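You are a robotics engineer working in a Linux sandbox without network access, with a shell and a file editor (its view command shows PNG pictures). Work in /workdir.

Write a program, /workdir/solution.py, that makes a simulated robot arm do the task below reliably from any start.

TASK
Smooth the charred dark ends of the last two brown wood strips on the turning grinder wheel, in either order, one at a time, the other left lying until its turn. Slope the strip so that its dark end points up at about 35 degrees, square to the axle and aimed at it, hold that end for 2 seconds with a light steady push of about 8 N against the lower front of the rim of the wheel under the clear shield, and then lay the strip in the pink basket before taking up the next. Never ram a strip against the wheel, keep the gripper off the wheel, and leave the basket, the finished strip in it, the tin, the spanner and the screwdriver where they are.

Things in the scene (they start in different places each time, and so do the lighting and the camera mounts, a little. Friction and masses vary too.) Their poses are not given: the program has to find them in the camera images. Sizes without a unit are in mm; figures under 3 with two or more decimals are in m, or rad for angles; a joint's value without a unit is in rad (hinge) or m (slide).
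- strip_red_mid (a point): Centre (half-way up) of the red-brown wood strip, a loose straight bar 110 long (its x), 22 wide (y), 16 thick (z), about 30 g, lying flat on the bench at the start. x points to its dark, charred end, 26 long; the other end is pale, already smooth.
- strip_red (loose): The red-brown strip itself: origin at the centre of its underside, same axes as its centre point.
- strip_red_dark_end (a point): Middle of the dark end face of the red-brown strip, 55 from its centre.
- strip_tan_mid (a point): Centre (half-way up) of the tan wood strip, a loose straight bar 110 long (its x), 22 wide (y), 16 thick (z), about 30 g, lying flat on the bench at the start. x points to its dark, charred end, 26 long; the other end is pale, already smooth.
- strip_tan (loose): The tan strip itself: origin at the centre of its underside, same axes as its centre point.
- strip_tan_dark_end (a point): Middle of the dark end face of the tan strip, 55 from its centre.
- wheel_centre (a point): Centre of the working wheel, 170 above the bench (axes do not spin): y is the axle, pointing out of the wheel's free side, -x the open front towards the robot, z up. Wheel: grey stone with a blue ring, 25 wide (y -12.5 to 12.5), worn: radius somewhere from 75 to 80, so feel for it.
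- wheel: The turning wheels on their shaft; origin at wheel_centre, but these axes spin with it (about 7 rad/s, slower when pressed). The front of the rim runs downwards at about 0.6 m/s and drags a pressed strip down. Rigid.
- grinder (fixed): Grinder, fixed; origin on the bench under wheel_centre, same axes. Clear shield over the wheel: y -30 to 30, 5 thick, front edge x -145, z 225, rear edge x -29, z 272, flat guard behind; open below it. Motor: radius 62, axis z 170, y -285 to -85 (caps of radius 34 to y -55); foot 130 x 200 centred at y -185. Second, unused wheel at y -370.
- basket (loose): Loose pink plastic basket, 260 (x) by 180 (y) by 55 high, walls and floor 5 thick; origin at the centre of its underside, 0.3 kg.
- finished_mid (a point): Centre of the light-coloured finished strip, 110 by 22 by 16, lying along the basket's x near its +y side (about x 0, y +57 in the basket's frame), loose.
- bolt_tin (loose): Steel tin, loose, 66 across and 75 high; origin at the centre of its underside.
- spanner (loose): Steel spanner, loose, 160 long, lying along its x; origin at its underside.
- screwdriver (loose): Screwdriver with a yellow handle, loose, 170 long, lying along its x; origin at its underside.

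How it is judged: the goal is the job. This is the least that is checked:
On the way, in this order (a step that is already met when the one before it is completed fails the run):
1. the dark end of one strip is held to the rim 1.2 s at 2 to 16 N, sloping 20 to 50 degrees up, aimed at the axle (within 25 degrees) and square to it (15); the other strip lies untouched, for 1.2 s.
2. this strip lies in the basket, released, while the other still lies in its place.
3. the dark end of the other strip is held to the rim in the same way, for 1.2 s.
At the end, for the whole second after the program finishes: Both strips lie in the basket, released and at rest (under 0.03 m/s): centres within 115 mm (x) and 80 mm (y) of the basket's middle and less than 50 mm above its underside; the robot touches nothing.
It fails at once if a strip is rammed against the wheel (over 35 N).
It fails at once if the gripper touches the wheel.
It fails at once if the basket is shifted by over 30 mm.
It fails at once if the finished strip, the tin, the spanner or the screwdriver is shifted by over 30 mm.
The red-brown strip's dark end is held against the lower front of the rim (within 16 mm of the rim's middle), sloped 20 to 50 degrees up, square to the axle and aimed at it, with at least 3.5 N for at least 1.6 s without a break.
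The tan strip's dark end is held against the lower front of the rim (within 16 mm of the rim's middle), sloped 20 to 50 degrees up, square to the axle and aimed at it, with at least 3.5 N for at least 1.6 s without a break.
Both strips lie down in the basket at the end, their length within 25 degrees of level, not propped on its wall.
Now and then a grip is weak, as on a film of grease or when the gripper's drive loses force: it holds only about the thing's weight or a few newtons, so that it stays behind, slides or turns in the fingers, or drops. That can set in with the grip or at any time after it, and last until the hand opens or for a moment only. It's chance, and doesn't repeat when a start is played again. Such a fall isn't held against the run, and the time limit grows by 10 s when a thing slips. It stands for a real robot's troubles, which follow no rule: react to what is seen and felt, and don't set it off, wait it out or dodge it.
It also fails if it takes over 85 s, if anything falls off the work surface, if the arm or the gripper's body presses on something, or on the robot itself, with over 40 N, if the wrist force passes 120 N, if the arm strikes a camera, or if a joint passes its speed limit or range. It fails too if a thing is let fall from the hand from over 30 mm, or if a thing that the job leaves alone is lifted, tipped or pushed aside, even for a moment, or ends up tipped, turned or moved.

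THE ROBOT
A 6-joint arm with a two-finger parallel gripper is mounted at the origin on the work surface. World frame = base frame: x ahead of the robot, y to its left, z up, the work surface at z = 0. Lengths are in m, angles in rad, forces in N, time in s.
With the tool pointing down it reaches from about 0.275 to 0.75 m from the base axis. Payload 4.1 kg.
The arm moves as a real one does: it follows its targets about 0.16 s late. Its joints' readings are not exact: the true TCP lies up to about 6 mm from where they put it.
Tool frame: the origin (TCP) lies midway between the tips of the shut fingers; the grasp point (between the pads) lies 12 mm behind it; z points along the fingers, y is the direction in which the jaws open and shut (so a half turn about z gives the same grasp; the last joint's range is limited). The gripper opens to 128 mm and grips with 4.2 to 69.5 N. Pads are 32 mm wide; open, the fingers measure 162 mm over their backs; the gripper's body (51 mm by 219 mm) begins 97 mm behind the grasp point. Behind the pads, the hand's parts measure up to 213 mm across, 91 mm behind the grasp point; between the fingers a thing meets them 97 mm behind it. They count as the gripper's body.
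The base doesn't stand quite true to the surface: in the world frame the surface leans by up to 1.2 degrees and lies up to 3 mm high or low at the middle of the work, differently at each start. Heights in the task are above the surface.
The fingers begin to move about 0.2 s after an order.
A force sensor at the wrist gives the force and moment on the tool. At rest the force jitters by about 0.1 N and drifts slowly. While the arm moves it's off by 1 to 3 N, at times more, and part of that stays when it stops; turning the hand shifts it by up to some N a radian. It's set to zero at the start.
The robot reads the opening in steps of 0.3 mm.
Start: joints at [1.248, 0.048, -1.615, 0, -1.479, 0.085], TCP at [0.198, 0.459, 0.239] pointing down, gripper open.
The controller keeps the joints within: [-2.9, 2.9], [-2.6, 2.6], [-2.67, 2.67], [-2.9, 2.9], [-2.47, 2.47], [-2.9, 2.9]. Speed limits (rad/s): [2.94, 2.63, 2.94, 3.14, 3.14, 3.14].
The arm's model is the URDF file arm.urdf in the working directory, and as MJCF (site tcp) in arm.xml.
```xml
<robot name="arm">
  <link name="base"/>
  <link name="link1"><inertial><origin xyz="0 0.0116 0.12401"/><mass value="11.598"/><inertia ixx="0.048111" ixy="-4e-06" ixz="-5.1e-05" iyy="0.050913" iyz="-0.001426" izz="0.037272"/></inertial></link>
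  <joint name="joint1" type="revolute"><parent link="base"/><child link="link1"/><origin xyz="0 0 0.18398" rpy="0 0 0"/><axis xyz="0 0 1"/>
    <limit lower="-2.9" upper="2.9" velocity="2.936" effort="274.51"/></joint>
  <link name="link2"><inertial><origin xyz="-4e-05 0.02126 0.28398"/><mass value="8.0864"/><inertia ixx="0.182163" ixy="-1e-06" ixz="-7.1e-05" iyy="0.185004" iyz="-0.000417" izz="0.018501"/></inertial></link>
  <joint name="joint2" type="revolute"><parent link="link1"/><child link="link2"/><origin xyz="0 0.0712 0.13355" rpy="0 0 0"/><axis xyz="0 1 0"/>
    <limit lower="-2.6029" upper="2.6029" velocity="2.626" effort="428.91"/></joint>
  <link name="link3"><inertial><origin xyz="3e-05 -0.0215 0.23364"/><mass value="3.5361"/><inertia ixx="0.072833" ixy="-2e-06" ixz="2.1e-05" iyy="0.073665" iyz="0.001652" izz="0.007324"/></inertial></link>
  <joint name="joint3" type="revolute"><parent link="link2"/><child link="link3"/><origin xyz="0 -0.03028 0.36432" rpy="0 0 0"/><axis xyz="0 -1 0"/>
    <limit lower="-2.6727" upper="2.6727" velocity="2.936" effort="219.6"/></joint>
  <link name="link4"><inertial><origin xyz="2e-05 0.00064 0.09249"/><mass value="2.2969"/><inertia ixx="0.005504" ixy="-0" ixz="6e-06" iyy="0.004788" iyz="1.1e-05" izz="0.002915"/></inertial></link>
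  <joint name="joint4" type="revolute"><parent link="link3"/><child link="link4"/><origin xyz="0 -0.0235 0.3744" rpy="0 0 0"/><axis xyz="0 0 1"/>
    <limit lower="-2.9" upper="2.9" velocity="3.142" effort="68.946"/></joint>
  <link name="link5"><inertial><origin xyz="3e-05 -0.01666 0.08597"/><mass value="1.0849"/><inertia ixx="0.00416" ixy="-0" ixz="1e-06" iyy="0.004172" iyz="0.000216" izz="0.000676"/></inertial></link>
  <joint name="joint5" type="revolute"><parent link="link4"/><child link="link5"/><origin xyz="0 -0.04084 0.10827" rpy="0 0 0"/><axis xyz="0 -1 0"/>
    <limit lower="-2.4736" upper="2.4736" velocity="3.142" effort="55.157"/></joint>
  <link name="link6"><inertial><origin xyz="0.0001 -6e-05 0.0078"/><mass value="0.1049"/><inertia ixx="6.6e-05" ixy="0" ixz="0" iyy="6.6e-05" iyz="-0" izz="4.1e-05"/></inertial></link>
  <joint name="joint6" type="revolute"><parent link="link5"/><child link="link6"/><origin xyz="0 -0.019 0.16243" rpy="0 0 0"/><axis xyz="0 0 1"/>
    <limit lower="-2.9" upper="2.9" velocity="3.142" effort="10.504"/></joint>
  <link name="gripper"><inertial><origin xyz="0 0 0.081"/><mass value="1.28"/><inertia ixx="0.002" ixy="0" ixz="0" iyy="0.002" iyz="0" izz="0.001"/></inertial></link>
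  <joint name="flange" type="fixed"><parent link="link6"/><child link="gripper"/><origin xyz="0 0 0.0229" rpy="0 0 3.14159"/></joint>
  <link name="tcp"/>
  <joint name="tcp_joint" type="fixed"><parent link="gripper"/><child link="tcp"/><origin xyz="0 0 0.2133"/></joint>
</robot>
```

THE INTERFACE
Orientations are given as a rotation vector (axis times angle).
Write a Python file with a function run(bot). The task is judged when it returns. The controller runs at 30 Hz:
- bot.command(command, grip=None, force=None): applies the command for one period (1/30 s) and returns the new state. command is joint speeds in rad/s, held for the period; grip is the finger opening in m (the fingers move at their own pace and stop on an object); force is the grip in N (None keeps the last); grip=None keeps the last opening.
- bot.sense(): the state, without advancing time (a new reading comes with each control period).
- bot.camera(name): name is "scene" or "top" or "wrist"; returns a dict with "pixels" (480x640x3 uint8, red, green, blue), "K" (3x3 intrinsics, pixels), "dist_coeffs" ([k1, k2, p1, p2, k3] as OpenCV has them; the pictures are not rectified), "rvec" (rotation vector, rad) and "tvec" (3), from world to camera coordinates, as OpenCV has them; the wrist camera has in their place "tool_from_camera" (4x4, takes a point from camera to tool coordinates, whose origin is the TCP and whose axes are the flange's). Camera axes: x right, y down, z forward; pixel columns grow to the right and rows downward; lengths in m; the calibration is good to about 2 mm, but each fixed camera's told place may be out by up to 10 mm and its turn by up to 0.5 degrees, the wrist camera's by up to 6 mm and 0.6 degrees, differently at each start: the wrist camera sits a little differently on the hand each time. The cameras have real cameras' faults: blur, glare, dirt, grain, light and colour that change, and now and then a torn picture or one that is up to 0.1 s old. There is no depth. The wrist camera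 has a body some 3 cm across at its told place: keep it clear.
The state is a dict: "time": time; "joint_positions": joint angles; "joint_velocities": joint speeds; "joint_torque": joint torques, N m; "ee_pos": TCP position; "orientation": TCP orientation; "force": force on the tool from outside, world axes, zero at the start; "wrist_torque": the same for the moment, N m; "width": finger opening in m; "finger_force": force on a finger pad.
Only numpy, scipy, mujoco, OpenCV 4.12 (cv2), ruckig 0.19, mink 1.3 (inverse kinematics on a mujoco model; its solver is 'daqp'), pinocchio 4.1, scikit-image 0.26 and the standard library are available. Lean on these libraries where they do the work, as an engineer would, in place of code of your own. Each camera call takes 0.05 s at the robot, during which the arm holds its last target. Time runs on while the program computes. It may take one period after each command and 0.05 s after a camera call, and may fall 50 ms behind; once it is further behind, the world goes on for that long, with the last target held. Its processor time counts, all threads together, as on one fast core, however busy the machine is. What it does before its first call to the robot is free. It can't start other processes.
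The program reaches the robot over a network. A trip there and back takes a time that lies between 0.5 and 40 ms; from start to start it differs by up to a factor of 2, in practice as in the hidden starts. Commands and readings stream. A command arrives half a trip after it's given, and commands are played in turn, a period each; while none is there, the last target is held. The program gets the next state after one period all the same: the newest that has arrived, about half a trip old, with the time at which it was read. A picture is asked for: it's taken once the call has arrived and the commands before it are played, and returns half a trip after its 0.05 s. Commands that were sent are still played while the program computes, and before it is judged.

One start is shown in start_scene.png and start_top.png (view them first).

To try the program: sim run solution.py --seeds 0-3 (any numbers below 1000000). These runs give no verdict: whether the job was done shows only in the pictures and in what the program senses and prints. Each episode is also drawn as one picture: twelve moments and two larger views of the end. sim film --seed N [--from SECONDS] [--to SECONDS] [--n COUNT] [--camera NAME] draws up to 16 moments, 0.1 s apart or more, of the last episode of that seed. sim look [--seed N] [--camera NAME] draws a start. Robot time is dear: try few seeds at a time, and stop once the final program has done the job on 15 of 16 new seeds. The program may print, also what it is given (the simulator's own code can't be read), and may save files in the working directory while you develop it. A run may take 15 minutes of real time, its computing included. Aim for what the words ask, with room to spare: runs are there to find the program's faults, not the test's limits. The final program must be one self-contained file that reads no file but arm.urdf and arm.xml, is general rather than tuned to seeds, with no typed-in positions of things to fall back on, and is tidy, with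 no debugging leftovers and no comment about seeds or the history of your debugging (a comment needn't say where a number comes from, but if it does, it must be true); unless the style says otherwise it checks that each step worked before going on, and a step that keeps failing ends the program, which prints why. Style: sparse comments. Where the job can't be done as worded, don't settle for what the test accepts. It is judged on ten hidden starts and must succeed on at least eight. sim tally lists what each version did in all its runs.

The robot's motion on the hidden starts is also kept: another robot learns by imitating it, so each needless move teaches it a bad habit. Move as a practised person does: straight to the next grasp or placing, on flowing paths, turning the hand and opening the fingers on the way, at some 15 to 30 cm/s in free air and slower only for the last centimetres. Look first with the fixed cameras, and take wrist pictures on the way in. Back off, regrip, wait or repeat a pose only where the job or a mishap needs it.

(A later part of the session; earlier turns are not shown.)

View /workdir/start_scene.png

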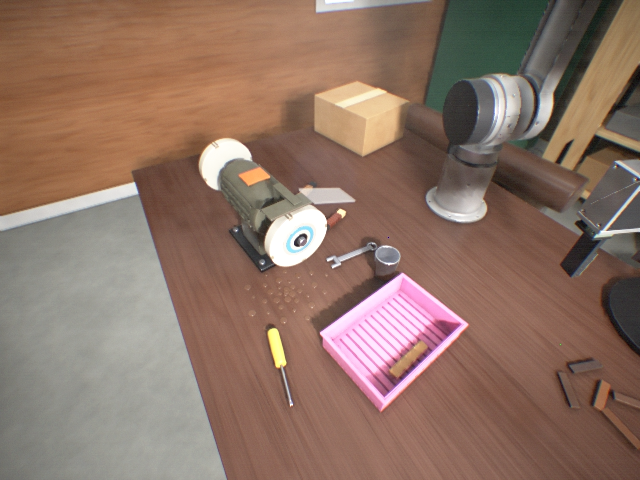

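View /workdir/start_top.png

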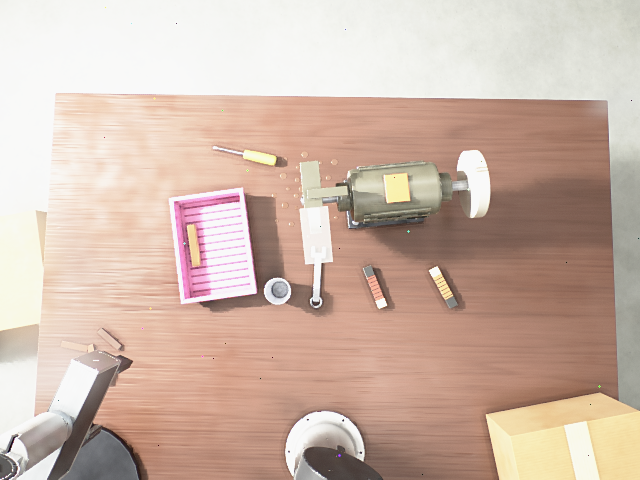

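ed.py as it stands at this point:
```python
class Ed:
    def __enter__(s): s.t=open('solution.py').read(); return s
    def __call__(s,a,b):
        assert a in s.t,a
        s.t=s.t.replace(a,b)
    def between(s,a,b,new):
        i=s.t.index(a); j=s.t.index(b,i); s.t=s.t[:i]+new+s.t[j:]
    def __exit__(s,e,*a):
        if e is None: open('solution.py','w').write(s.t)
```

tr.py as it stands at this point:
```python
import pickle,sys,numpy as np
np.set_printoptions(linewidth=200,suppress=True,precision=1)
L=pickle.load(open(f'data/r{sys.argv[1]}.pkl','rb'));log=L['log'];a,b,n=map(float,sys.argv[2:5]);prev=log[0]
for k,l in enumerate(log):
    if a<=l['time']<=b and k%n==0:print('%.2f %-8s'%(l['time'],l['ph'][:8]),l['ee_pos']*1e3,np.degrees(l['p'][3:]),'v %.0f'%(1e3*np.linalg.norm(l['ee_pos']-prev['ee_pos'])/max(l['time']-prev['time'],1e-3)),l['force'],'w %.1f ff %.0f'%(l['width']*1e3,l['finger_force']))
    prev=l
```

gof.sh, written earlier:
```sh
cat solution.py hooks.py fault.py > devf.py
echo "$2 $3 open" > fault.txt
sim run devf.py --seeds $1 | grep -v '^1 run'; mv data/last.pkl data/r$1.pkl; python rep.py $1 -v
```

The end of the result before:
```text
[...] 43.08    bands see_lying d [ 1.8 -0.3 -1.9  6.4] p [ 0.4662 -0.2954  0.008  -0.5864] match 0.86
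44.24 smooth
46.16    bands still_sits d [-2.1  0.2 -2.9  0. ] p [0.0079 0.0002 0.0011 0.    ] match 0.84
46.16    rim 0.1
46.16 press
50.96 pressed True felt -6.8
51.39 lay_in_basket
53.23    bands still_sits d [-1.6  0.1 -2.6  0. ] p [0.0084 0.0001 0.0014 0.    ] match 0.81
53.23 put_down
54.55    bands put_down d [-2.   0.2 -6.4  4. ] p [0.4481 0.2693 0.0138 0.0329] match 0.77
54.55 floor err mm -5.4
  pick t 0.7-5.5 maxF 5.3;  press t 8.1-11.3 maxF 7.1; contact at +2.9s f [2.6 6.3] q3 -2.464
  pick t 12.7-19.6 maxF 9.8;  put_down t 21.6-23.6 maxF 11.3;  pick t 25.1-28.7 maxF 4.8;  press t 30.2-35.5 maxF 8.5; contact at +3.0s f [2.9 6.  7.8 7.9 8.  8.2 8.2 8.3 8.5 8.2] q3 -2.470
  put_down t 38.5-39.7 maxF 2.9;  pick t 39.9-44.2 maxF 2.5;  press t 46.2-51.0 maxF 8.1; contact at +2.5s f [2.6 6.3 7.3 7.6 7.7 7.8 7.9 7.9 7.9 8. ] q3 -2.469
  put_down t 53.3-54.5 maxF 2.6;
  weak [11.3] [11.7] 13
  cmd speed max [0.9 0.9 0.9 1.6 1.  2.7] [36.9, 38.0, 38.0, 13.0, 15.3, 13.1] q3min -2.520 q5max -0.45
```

```bash
cd /workdir && python - <<'E'
from ed import Ed
with Ed() as r:
    r("return steady and gap > max(expected - 0.006, touch - 0.0015)","return steady and gap > max(expected - 0.009, touch - 0.0015)")
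E
bash gof.sh 32 smooth 0.9 | grep -v 'fit <gen'; bash gof.sh 33 lay_in_basket 0.5 | grep -v 'fit <gen'; bash gof.sh 34 lay_in_basket 1.3| grep -v 'fit <gen'
```

```text
seed 32: ran (55.19 s, 1.11 s of it while the program computed)
  peaks (forces smoothed over 0.04 s; joint_speed as a share of its limit): {'wrist_N': 15.79, 'joint_speed': 0.6}
  printed:
    the grip is weak: putting the strip down
    the hand is empty: looking for the strip
    this grip does not suit the wheel: putting the strip down
    strip 1 is smoothed and lies in the basket
    strip 2 is smoothed and lies in the basket
seed 32 drawn, picture: /workdir/pics/film_40_32.png
 0.00 survey
 0.00 pick
 0.00 choose_grasp ((0.01, 0, 0, 0), np.float64(0.03))
 3.61    bands see_lying d [  4.6 -17.8   2.3 -20.6] p [ 0.4488 -0.1185  0.0103  0.2934] match 0.76
 3.69    bands see_lying d [  4.3 -17.2   3.2 -17.5] p [ 0.4484 -0.1179  0.0112  0.2966] match 0.81
 4.86 smooth
 6.06 FAULT injected
 6.39 EXC smooth Slipped('the grip is weak')
 6.39 put_back
 6.56 EXC put_back Lost('the hand is empty')
 6.56 find_again
10.46 found Strip(pose=array([0.4431, 0.0016, 0.0112, 0.3724, 0.    ]), width=0.022, dropped=False, askew=False, score=np.float64(0.8691475567724445))
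10.46 pick
10.46 choose_grasp ((0.038, 3.141592653589793, np.float64(0.0), 0), np.float64(0.02228530640069236))
14.90    bands see_lying d [ 6.9  1.6 16.3  9.3] p [0.45   0.0032 0.0276 0.3818] match 0.82
14.98    bands see_lying d [ 6.9  2.  16.1  6.9] p [0.45   0.0036 0.0273 0.3794] match 0.82
18.82 smooth
18.82 EXC smooth Slipped('this grip does not suit the wheel')
18.82 put_back
20.45 put_down
22.08 find_again
23.33 found Strip(pose=array([ 0.454 , -0.1177,  0.0112,  0.1047, -0.    ]), width=0.022, dropped=False, askew=False, score=np.float64(0.7741644555292588))
23.33 pick
23.33 choose_grasp ((0.01, 0, 0, 0), np.float64(0.016817719087156444))
25.91    bands see_lying d [ 2.5  1.3 -0.   6.4] p [ 0.4565 -0.1164  0.0112  0.1112] match 0.84
25.99    bands see_lying d [ 1.9  1.3 -0.   6.2] p [ 0.4559 -0.1164  0.0112  0.111 ] match 0.85
27.12 smooth
28.72    bands still_sits d [-0.9  0.1 -0.7  0. ] p [0.0091 0.0001 0.0033 0.    ] match 0.77
28.72    rim 1.5
28.72 press
33.52 pressed True felt -3.1
33.92 lay_in_basket
35.90    bands still_sits d [-1.   0.1 -1.4  0. ] p [0.009  0.0001 0.0026 0.    ] match 0.81
35.90 put_down
37.18    bands put_down d [-1.2 -0.3 -2.5 -4.2] p [0.5868 0.3041 0.0174 0.1045] match 0.80
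37.18 floor err mm -1.5
37.18 pick
37.18 choose_grasp ((0.01, 0, 0, 0), np.float64(0.03))
41.12    bands see_lying d [ 0.6 -0.3  0.5 -9.6] p [ 0.4585 -0.2893  0.0117 -3.0695] match 0.87
41.20    bands see_lying d [ 0.3 -0.2  0.5 -9.5] p [ 0.4582 -0.2893  0.0117 -3.0695] match 0.87
42.33 smooth
45.28    bands still_sits d [ 1.4 -0.1  1.1  0. ] p [ 0.0114 -0.0001  0.0051  0.    ] match 0.88
45.28    rim 0.3
45.28 press
49.38 pressed True felt -1.7
49.75 lay_in_basket
51.51    bands still_sits d [1.2 0.  0.  0. ] p [0.0112 0.     0.004  0.    ] match 0.89
51.51 put_down
52.83    bands put_down d [ 0.2  0.2 -4.   4.5] p [0.4959 0.2653 0.0159 0.1133] match 0.84
52.83 floor err mm -3.0
  pick t 0.8-4.9 maxF 3.2;  pick t 11.6-18.8 maxF 15.8;  put_down t 20.5-22.1 maxF 7.1;  pick t 23.5-27.1 maxF 4.9;  press t 28.8-33.5 maxF 8.4; contact at +2.5s f [2.9 6.6 8.1 8.2 8.3 8.3 8.3 8.3 8.3 8.3] q3 -2.615
  put_down t 35.9-37.1 maxF 2.1;  pick t 37.3-42.3 maxF 4.7;  press t 45.3-49.4 maxF 7.7; contact at +1.8s f [2.6 6.1 7.1 7.3 7.3 7.4 7.4 7.6 7.6 7.7] q3 -2.616
  put_down t 51.5-52.7 maxF 3.0;
  weak [6.1] [6.4] 11
  cmd speed max [0.8 1.2 1.1 0.7 1.  1.9] [2.4, 27.6, 35.4, 44.8, 34.2, 24.1] q3min -2.627 q5max -0.42
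seed 33: ran (49.63 s, 1.31 s of it while the program computed)
  peaks (forces smoothed over 0.04 s; joint_speed as a share of its limit): {'wrist_N': 27.95, 'joint_speed': 0.61}
  printed:
    the hand is empty: looking for the strip
    strip 1 is smoothed and lies in the basket
    strip 2 is smoothed and lies in the basket
seed 33 drawn, picture: /workdir/pics/film_41_33.png
 0.00 survey
 0.00 pick
 0.00 choose_grasp ((0.01, 0, 0, 0), np.float64(0.021661697925587906))
 3.78    bands see_lying d [  6.7  -2.7   4.3 -20.9] p [ 0.4395 -0.1295  0.0123 -0.5683] match 0.84
 3.87    bands see_lying d [  6.2  -1.8   2.8 -17.8] p [ 0.439  -0.1285  0.0108 -0.5652] match 0.81
 5.00 smooth
 6.78    bands still_sits d [-1.3 -0.1  0.7  0. ] p [ 0.0087 -0.0001  0.0047  0.    ] match 0.74
 6.78    rim 0.2
 6.78 press
10.78 pressed True felt 2.8
11.12 lay_in_basket
11.92 FAULT injected
12.42 EXC lay_in_basket Lost('the hand is empty')
12.42 find_again
15.70 found Strip(pose=array([0.5053, 0.1292, 0.0108, 0.4236, 0.    ]), width=0.022, dropped=False, askew=False, score=np.float64(0.8764383489843627))
15.70 pick
15.70 choose_grasp ((0, 0, np.float64(0.4886921905584123), 0), np.float64(0.011305754066673557))
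18.81    bands see_lying d [-1.6  0.1  0.  -6.1] p [0.5038 0.1293 0.0108 0.4175] match 0.86
18.88    bands see_lying d [-1.8  0.4  0.5 -1.3] p [0.5036 0.1296 0.0113 0.4223] match 0.86
23.42 lay_in_basket
25.14    bands still_sits d [-2.   0.2 -1.7  0. ] p [-0.0041  0.0002 -0.0019  0.    ] match 0.81
25.14 put_down
27.07 find_again
31.27 found Strip(pose=array([0.5795, 0.2862, 0.0138, 0.04  , 0.    ]), width=0.016, dropped=False, askew=False, score=np.float64(0.7925211757718982))
31.27 pick
31.27 choose_grasp ((0.01, 0, 0, 0), np.float64(0.03))
36.03    bands see_lying d [ -1.1  -0.1   0.5 -18.6] p [ 0.4669 -0.2863  0.0113 -2.8412] match 0.87
36.12    bands see_lying d [ -1.1   0.5   0.5 -17.6] p [ 0.4669 -0.2857  0.0113 -2.8402] match 0.87
37.25 smooth
40.36    bands still_sits d [0.6 0.  0.  0. ] p [0.0106 0.     0.004  0.    ] match 0.75
40.36    rim -0.0
40.36 press
43.92 pressed True felt 5.5
44.23 lay_in_basket
45.94    bands still_sits d [ 0.4  0.1 -1.1  0. ] p [0.0104 0.0001 0.0029 0.    ] match 0.89
45.94 put_down
47.26    bands put_down d [ 2.1  0.4 -0.4 -4.8] p [0.4835 0.2531 0.0159 0.0321] match 0.88
47.26 floor err mm 0.6
  pick t 0.8-5.0 maxF 3.0;  press t 6.8-10.8 maxF 7.9; contact at +1.7s f [2.5 6.1 7.4 7.5 7.7 7.7 7.8 7.7 7.8 7.8] q3 -2.442
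  pick t 16.4-23.4 maxF 29.1;  put_down t 25.2-27.1 maxF 11.7;  pick t 31.9-37.2 maxF 3.9;  press t 40.4-43.9 maxF 8.4; contact at +1.1s f [2.8 4.6 7.4 8.1 8.2 8.1 8.1 8.2 8.2 8.2 8.1] q3 -2.442
  put_down t 46.0-47.2 maxF 2.5;
  weak [11.9] [12.4] 16
  cmd speed max [0.8 1.1 1.3 1.2 0.9 2.1] [44.7, 5.5, 24.5, 23.9, 24.4, 39.3] q3min -2.523 q5max -0.39
seed 34: ran (34.09 s, 0.52 s of it while the program computed)
  peaks (forces smoothed over 0.04 s; joint_speed as a share of its limit): {'wrist_N': 96.42, 'joint_speed': 0.59}
  printed:
    the hand is empty: looking for the strip
    strip 1 is smoothed and lies in the basket
    strip 2 is smoothed and lies in the basket
seed 34 drawn, picture: /workdir/pics/film_42_34.png
 0.00 survey
 0.00 pick
 0.00 choose_grasp ((0.01, 0, 0, 0), np.float64(0.03))
 3.65    bands see_lying d [  4.8   4.1   0.  -17.5] p [ 0.4369 -0.1264  0.008   0.7111] match 0.84
 3.73    bands see_lying d [  4.2   4.5   0.  -15.5] p [ 0.4364 -0.1259  0.008   0.7132] match 0.84
 4.87 smooth
 6.47    bands still_sits d [-0.4  0.1 -1.4  0. ] p [0.0096 0.0001 0.0026 0.    ] match 0.83
 6.47    rim 0.6
 6.47 press
11.24 pressed True felt -2.8
11.64 lay_in_basket
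13.24 FAULT injected
13.64 EXC lay_in_basket Lost('the hand is empty')
13.64 find_again
14.12 found Strip(pose=array([ 0.4891,  0.3184,  0.008 ,  0.3804, -0.    ]), width=0.022, dropped=False, askew=False, score=np.float64(0.7137097047274001))
14.12 pick
14.12 choose_grasp ((0.01, 0, 0, 0), np.float64(0.03))
17.91    bands see_lying d [ -0.4   0.5  -0.5 -30.5] p [ 0.4396 -0.269   0.0075 -2.822 ] match 0.85
17.98    bands see_lying d [ -0.4   0.8  -0.5 -29.6] p [ 0.4395 -0.2687  0.0075 -2.8211] match 0.85
19.12 smooth
24.00    bands still_sits d [ 0.5  0.1 -0.7  0. ] p [0.0105 0.0001 0.0033 0.    ] match 0.89
24.00    rim 0.0
24.00 press
28.23 pressed True felt -2.2
28.63 lay_in_basket
30.42    bands still_sits d [ 0.   0.2 -1.8  0. ] p [0.01   0.0002 0.0022 0.    ] match 0.88
30.42 put_down
31.73    bands put_down d [ 0.1  0.2 -0.4  1.1] p [0.4621 0.2701 0.0136 0.4444] match 0.88
31.73 floor err mm 0.6
  pick t 0.7-4.9 maxF 2.0;  press t 6.5-11.2 maxF 8.4; contact at +2.5s f [3.  6.5 7.8 8.  8.2 8.2 8.2 8.3 8.2 8.2] q3 -2.575
  pick t 14.4-19.1 maxF 2.7;  press t 24.0-28.2 maxF 8.5; contact at +1.9s f [2.8 5.9 7.9 8.2 8.3 8.3 8.4 8.3 8.4 8.5 8.5] q3 -2.576
  put_down t 30.4-31.6 maxF 135.0;
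  weak [13.2] [13.6] 13
  cmd speed max [0.8 1.  1.  0.9 1.1 2. ] [2.3, 13.1, 13.1, 21.3, 28.9, 21.2] q3min -2.638 q5max -0.45
```

View /workdir/pics/film_41_33.png

View /workdir/pics/film_42_34.png

```bash
cd /workdir && python tr.py 34 19 24.1 6; python tr.py 34 30.4 32 2; python tr.py 33 19 27.2 5
```

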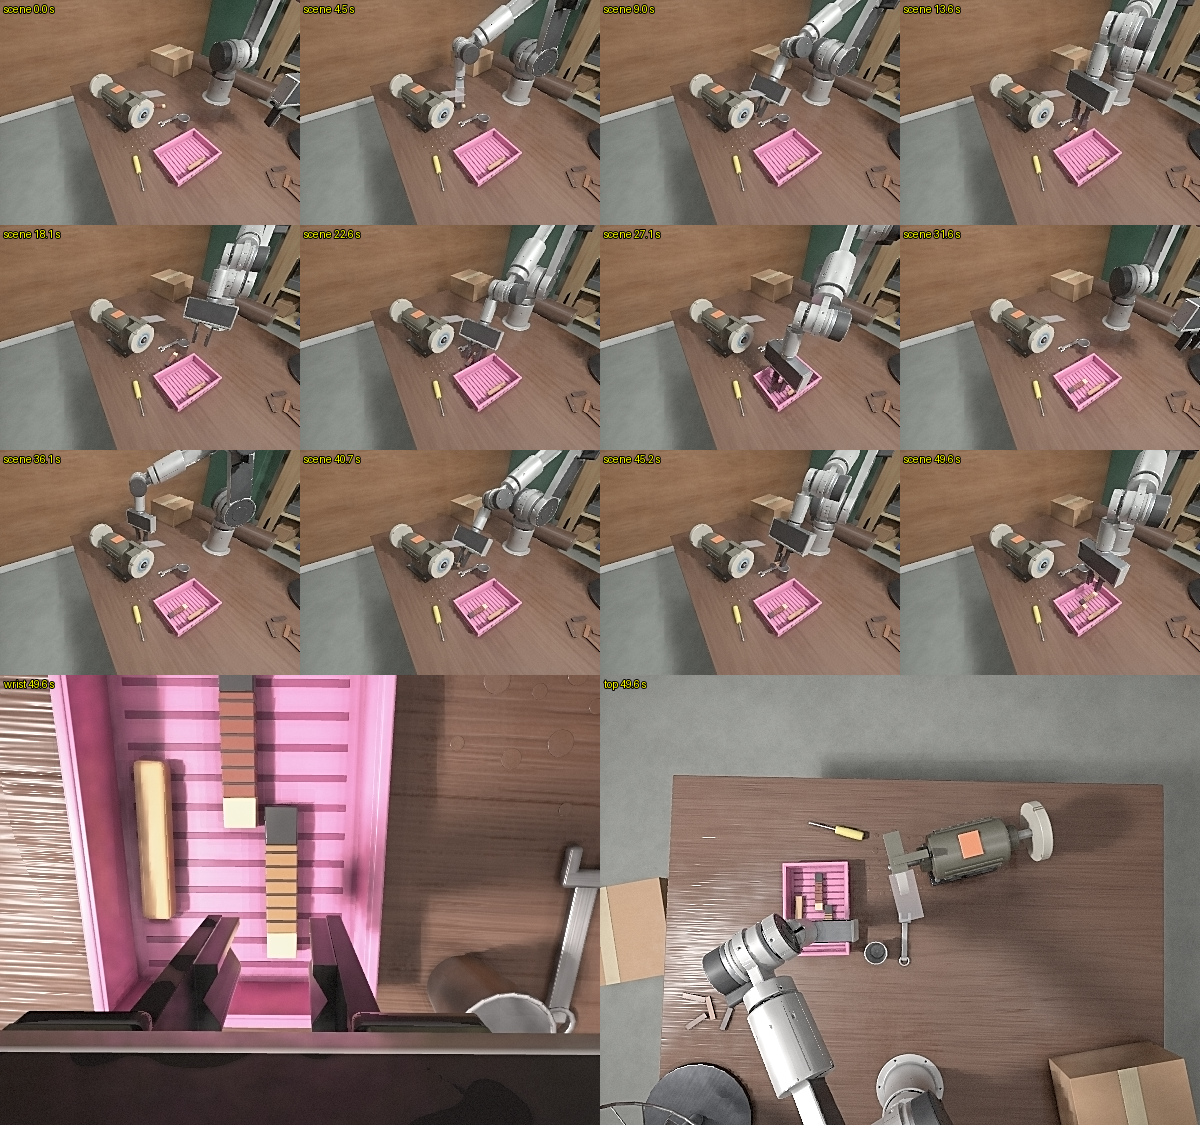

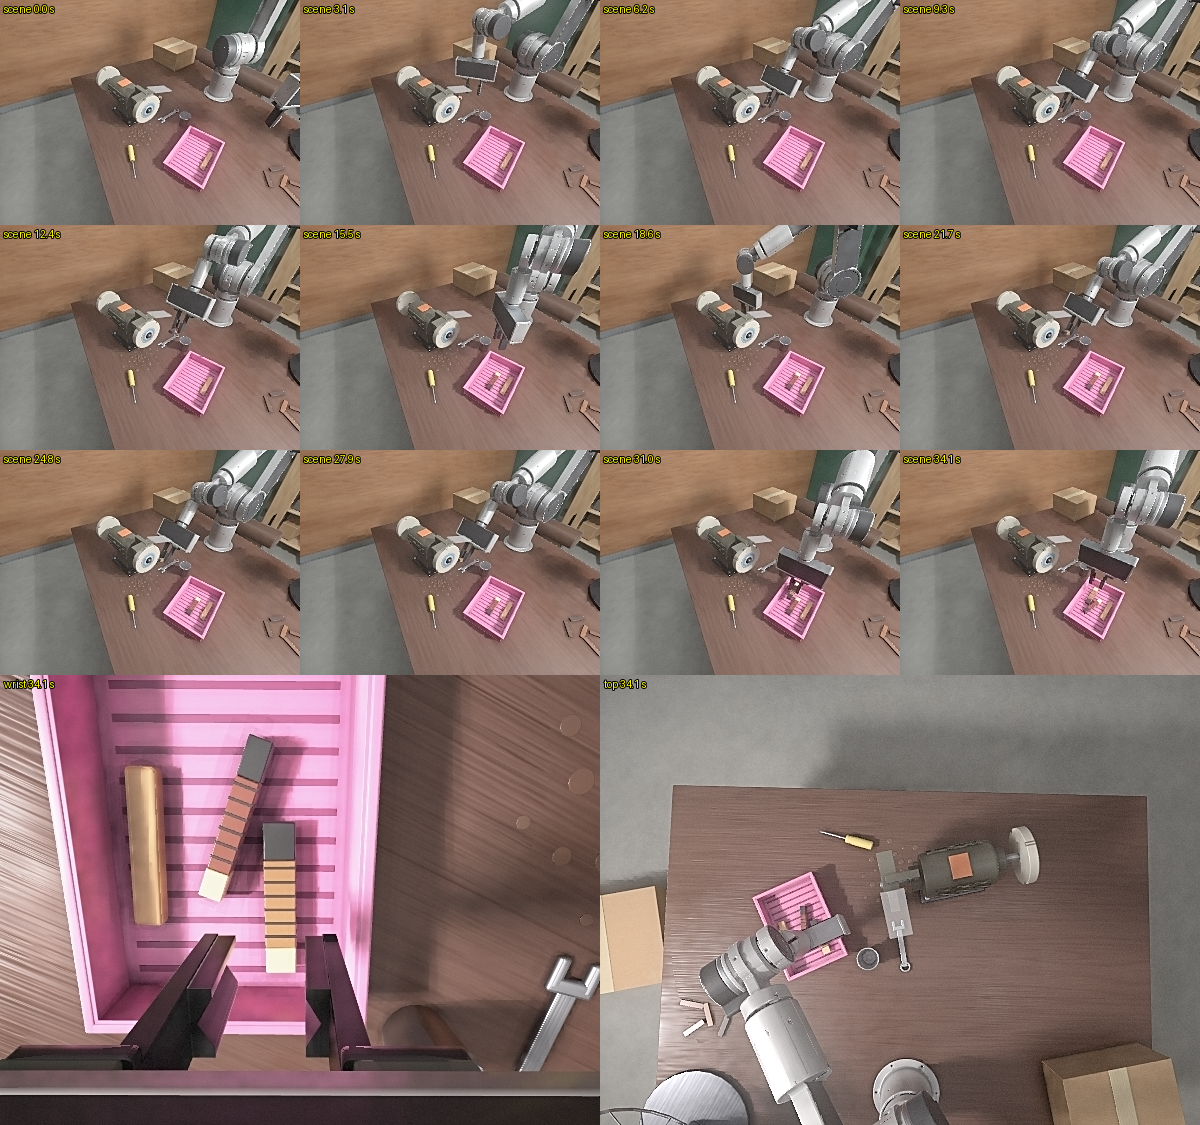

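```text
19.02 pick     [ 449.5 -265.7    4.3] [-161.6   -0. ] v 8 [ 1.   0.1 -0.1] w 39.0 ff 0
19.22 smooth   [ 449.6 -265.8    4.5] [-161.6    0. ] v 0 [0.8 0.2 0.1] w 21.5 ff 60
19.42 smooth   [ 448.2 -265.1    5.8] [-159.7    0.2] v 38 [ 1.3  0.4 -1.8] w 21.5 ff 60
19.62 smooth   [ 437.6 -262.2   25.8] [-146.     1.5] v 165 [ 1.2 -0.4 -0.7] w 21.5 ff 60
19.82 smooth   [ 423.4 -249.8   53.7] [-127.2    3.8] v 159 [2.  0.1 0.4] w 21.5 ff 60
20.02 smooth   [ 410.2 -226.5   65.6] [-108.1    6.4] v 144 [ 1.1  0.4 -0.8] w 21.5 ff 60
20.22 smooth   [ 399.7 -200.1   70.7] [-89.2   9.2] v 142 [ 0.7 -0.  -0.9] w 21.5 ff 60
20.42 smooth   [ 392.8 -172.4   73.6] [-70.7  12.1] v 145 [ 0.9  0.7 -0.4] w 21.5 ff 60
20.62 smooth   [ 388.4 -143.4   74.7] [-52.6  15.3] v 148 [ 1.   0.  -0.7] w 21.5 ff 60
20.82 smooth   [ 386.2 -113.2   74.6] [-35.   18.7] v 153 [ 2.2 -0.9 -0.8] w 21.5 ff 60
21.02 smooth   [387.4 -82.3  73.9] [-18.   22.3] v 156 [ 1.1  0.2 -0. ] w 21.5 ff 60
21.22 smooth   [392.6 -49.6  72.4] [-2.2 26.3] v 170 [1.1 0.3 0. ] w 21.5 ff 60
21.42 smooth   [405.5 -15.7  71. ] [ 9.4 30.6] v 185 [ 0.5  1.  -0.4] w 21.5 ff 60
21.62 smooth   [429.7  10.5  68.9] [13.1 34. ] v 176 [2.4 1.1 0.3] w 21.5 ff 60
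21.82 smooth   [454.1  21.1  61. ] [13.2 34.8] v 100 [ 2.4  0.9 -0.8] w 21.5 ff 60
22.02 smooth   [461.1  23.3  58.5] [13.2 34.9] v 28 [ 1.2  0.8 -0.9] w 21.5 ff 60
22.22 smooth   [466.2  24.   63.2] [13.2 35. ] v 16 [2.  1.  0.2] w 21.5 ff 60
22.42 smooth   [465.5  23.9  60.3] [13.2 34.8] v 11 [2.3 0.6 0.3] w 21.5 ff 60
22.62 smooth   [464.7  23.6  60.8] [13.2 35. ] v 10 [2.1 0.8 0.2] w 21.5 ff 60
22.82 smooth   [465.3  23.7  59.6] [13.2 34.8] v 7 [ 1.8  1.1 -0.1] w 21.5 ff 60
23.02 smooth   [464.3  23.5  60.4] [13.2 35. ] v 14 [1.6 0.8 0. ] w 21.5 ff 60
23.22 smooth   [465.3  23.7  60. ] [13.2 34.9] v 10 [ 2.   1.1 -0.1] w 21.5 ff 60
23.42 smooth   [464.2  23.6  59.6] [13.2 35. ] v 13 [ 1.6  0.9 -0.2] w 21.5 ff 60
23.62 smooth   [465.3  23.6  60.6] [13.2 35. ] v 9 [2.1 0.8 0.1] w 21.5 ff 60
23.82 smooth   [464.9  23.7  59.4] [13.2 34.8] v 5 [ 2.3  0.8 -0.2] w 21.5 ff 60
24.10 press    [465.3  23.6  60.4] [13.2 35. ] v 10 [ 1.7  0.8 -0.2] w 21.5 ff 60
30.45 put_down [451.5 264.3  94.4] [25.4  0. ] v 76 [-0.1  0.4 -1.4] w 21.5 ff 60
30.52 put_down [451.5 264.3  94. ] [25.4  0. ] v 6 [-0.3 -0.1 -0.8] w 21.5 ff 60
30.58 put_down [452.6 265.1  95. ] [25.4  0. ] v 28 [-0.2  0.3 -0. ] w 21.5 ff 60
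30.65 put_down [454.1 266.1  94.7] [25.4  0. ] v 31 [-0.3 -0.   0.5] w 21.5 ff 60
30.72 put_down [455.3 267.1  91.6] [25.4  0. ] v 64 [-0.   0.3  0.5] w 21.5 ff 60
30.78 put_down [455.3 267.1  84.8] [25.4  0. ] v 116 [-0.1  0.5  0.4] w 21.5 ff 60
30.85 put_down [454.3 266.5  75.4] [25.4  0. ] v 149 [ 0.6  0.8 -0.6] w 21.5 ff 60
30.92 put_down [453.  265.6  65.2] [25.4  0. ] v 154 [ 0.8  0.7 -0.6] w 21.5 ff 60
30.98 put_down [452.1 264.9  55.6] [25.4  0. ] v 140 [ 0.2 -0.2 -0.7] w 21.5 ff 60
31.05 put_down [451.9 264.8  47.1] [25.4  0. ] v 124 [ 0.1  0.1 -0.4] w 21.5 ff 60
31.12 put_down [452.2 265.1  39.5] [25.4  0. ] v 112 [-0.3  0.3 -0.2] w 22.1 ff 5
31.18 put_down [452.8 265.4  32.2] [25.4  0. ] v 109 [ 0.1  0.1 -0.5] w 22.1 ff 5
31.25 put_down [453.  265.6  24.9] [25.4  0. ] v 109 [0.3 0.3 0.2] w 22.1 ff 5
31.32 put_down [453.7 264.5  20.8] [25.4  0. ] v 52 [-13.9 -24.3 130.6] w 22.1 ff 81
31.38 put_down [456.2 266.7  17.7] [25.4  0. ] v 95 [3.1 3.6 4.4] w 22.1 ff 5
31.45 put_down [454.9 266.6  13.1] [25.4  0. ] v 74 [ 1.1  0.7 -0.3] w 22.1 ff 5
31.52 put_down [452.9 265.3  10.1] [25.4  0. ] v 45 [0.7 0.7 7.7] w 22.1 ff 5
31.58 put_down [452.8 265.2   9.5] [25.4  0. ] v 3 [-0.5  0.4  6.9] w 22.1 ff 5
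31.65 put_down [452.7 265.2   9.4] [25.4  0. ] v 2 [0.3 0.6 0. ] w 29.1 ff 0
31.79          [452.7 265.2   9.5] [25.4  0. ] v 1 [ 0.3  0.5 -0.2] w 35.8 ff 0
31.86          [452.8 265.2   9.6] [25.4  0. ] v 3 [ 0.2  0.5 -0.3] w 36.0 ff 0
31.93          [452.9 265.3   9.9] [25.4  0. ] v 5 [ 0.3  0.3 -0.1] w 36.0 ff 0
31.99          [452.5 265.1  10.9] [25.4  0. ] v 22 [ 0.4  0.4 -0.9] w 36.0 ff 0
19.08 pick     [484.7 119.6  65.6] [24.2 28. ] v 32 [-0.7 -0.5  0.4] w 44.1 ff 0
19.25 pick     [488.3 121.6  57.9] [24.2 28. ] v 83 [-0.3 -0.5 -0.3] w 44.1 ff 0
19.42 pick     [490.  123.3  43. ] [24.2 28. ] v 83 [-0.8 -0.1 -0.7] w 44.1 ff 0
19.58 pick     [495.  125.7  32.9] [24.2 28. ] v 65 [-0.6 -0.2 -0.3] w 44.1 ff 0
19.75 pick     [500.1 127.9  24.1] [24.2 28. ] v 59 [-0.1 -0.3  0.1] w 44.1 ff 0
19.92 pick     [501.1 128.5  18.9] [24.2 28. ] v 9 [-0.4 -0.2 -0.4] w 44.1 ff 0
20.08 pick     [502.6 129.   20.1] [24.2 28. ] v 11 [-0.4 -0.4 -0.3] w 44.1 ff 0
20.25 pick     [503.6 129.3  20.4] [24.2 28. ] v 5 [-0.5 -0.5 -0.1] w 44.1 ff 0
20.42 pick     [503.3 129.3  18.8] [24.2 28. ] v 10 [-0.5 -0.6 -0.1] w 44.1 ff 0
20.58 pick     [503.3 129.3  17.7] [24.2 28. ] v 5 [-0.7 -0.3 -0.1] w 44.1 ff 0
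20.75 pick     [503.7 129.5  17.3] [24.2 28. ] v 4 [-0.6 -0.6 -0.2] w 44.1 ff 0
20.92 pick     [504.  129.6  16.7] [24.2 28. ] v 4 [-0.5 -0.2 -0. ] w 44.1 ff 0
21.08 pick     [504.2 129.7  16. ] [24.2 28. ] v 4 [-0.6 -0.2 -0. ] w 44.1 ff 0
21.25 pick     [504.5 129.9  15.4] [24.2 28. ] v 4 [-0.3 -0.3 -0.2] w 44.1 ff 0
21.42 pick     [504.8 130.   14.8] [24.2 28. ] v 5 [-0.3 -0.4 -0.1] w 44.1 ff 0
21.58 pick     [505.1 130.2  14.3] [24.2 28. ] v 5 [-0.3 -0.7 -0.1] w 44.1 ff 0
21.75 pick     [505.4 130.3  13.7] [24.2 28. ] v 4 [-0.3 -0.6 -0.1] w 44.1 ff 0
21.92 pick     [505.7 130.4  13.1] [24.2 28. ] v 4 [-0.6 -0.2 -0. ] w 44.1 ff 0
22.08 pick     [505.9 130.5  12.5] [24.2 28. ] v 4 [-0.5 -0.4 -0.2] w 44.1 ff 0
22.25 pick     [506.2 130.7  11.9] [24.2 28. ] v 4 [-0.6 -0.3 -0.2] w 44.1 ff 0
22.42 pick     [506.5 130.8  11.3] [24.2 28. ] v 4 [-0.3 -0.4 -0.1] w 44.1 ff 0
22.58 pick     [506.8 130.9  10.7] [24.2 28. ] v 4 [-0.5 -0.5  0.1] w 44.1 ff 0
22.75 pick     [507.  131.   10.2] [24.2 28. ] v 3 [-8.5 -3.7 13.2] w 44.1 ff 7
22.92 pick     [507.1 131.1  10.1] [24.2 28. ] v 0 [-15.9  -6.6  23.3] w 44.1 ff 12
23.08 pick     [507.1 131.1  11.3] [24.2 28. ] v 13 [-0.6 -0.4 -0.1] w 44.1 ff 0
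23.25 pick     [506.6 131.   12.7] [24.2 28. ] v 5 [-0.7 -0.4 -0.3] w 44.1 ff 0
23.42 pick     [506.3 130.9  12.6] [24.2 28. ] v 1 [-0.6 -0.2  0.3] w 21.5 ff 60
23.69 lay_in_b [506.3 130.8  12.6] [24.1 28.2] v 2 [-0.   0.4  2.6] w 21.5 ff 60
23.86 lay_in_b [502.5 131.4  14. ] [22.9 29.2] v 54 [ 0.2 -1.3 -1.4] w 21.5 ff 60
24.02 lay_in_b [491.5 138.4  29.5] [18.5 28.9] v 173 [-0.5 -1.3 -2.2] w 21.5 ff 60
24.19 lay_in_b [491.9 155.4  66.4] [13.4 25.8] v 289 [-1.6 -1.7 -1.2] w 21.5 ff 60
24.36 lay_in_b [511.7 179.7 103.3] [ 9.2 21.3] v 269 [-1.2 -0.6  0.5] w 21.5 ff 60
24.52 lay_in_b [531.6 204.7 123.3] [ 5.9 15.8] v 212 [ 1.  -1.1 -0.9] w 21.5 ff 60
24.69 lay_in_b [548.  233.4 134.6] [3.4 9.8] v 209 [1.  0.  0.2] w 21.5 ff 60
24.86 lay_in_b [562.5 263.8 134.2] [2.3 6.1] v 200 [ 1.6  0.3 -0.3] w 21.5 ff 60
25.02 lay_in_b [574.8 282.1 114.9] [2.2 5.7] v 160 [ 1.7  1.  -1.2] w 21.5 ff 60
25.27 put_down [577.4 282.3 100.5] [2.2 5.7] v 24 [ 0.6 -0.2 -0.7] w 21.5 ff 60
25.44 put_down [580.9 284.6 100.7] [2.2 5.7] v 36 [ 1.1 -0.1  0.5] w 21.5 ff 60
25.61 put_down [579.9 284.2  87.8] [2.2 5.7] v 93 [ 0.5  0.  -1. ] w 21.5 ff 60
25.77 put_down [578.8 284.   74.9] [2.1 5.7] v 64 [ 0.7  0.2 -0.9] w 21.5 ff 60
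25.94 put_down [579.2 285.2  65.8] [2.1 5.7] v 53 [ 0.8  0.3 -0. ] w 22.1 ff 5
26.11 put_down [579.2 285.6  56.2] [2.1 5.7] v 61 [ 1.5  0.1 -0.4] w 22.1 ff 5
26.27 put_down [579.1 285.6  45.8] [2.1 5.7] v 61 [ 0.6 -0.3 -0.5] w 22.1 ff 5
26.44 put_down [579.1 285.7  35.8] [2.1 5.7] v 59 [ 0.6 -0.4 -0.6] w 22.1 ff 5
26.61 put_down [579.3 285.8  26.1] [2.1 5.7] v 59 [0.  0.2 0.9] w 22.1 ff 5
26.77 put_down [578.9 285.6  16.4] [2.1 5.7] v 53 [ 1.  -0.1  1.2] w 22.1 ff 5
26.94 put_down [578.5 285.3  12.7] [2.1 5.7] v 3 [-0.1 -0.4  5.6] w 22.1 ff 5
27.11 find_aga [579.  285.6  12.7] [2.1 5.7] v 1 [ 0.7 -0.1 -0. ] w 32.5 ff 0
```

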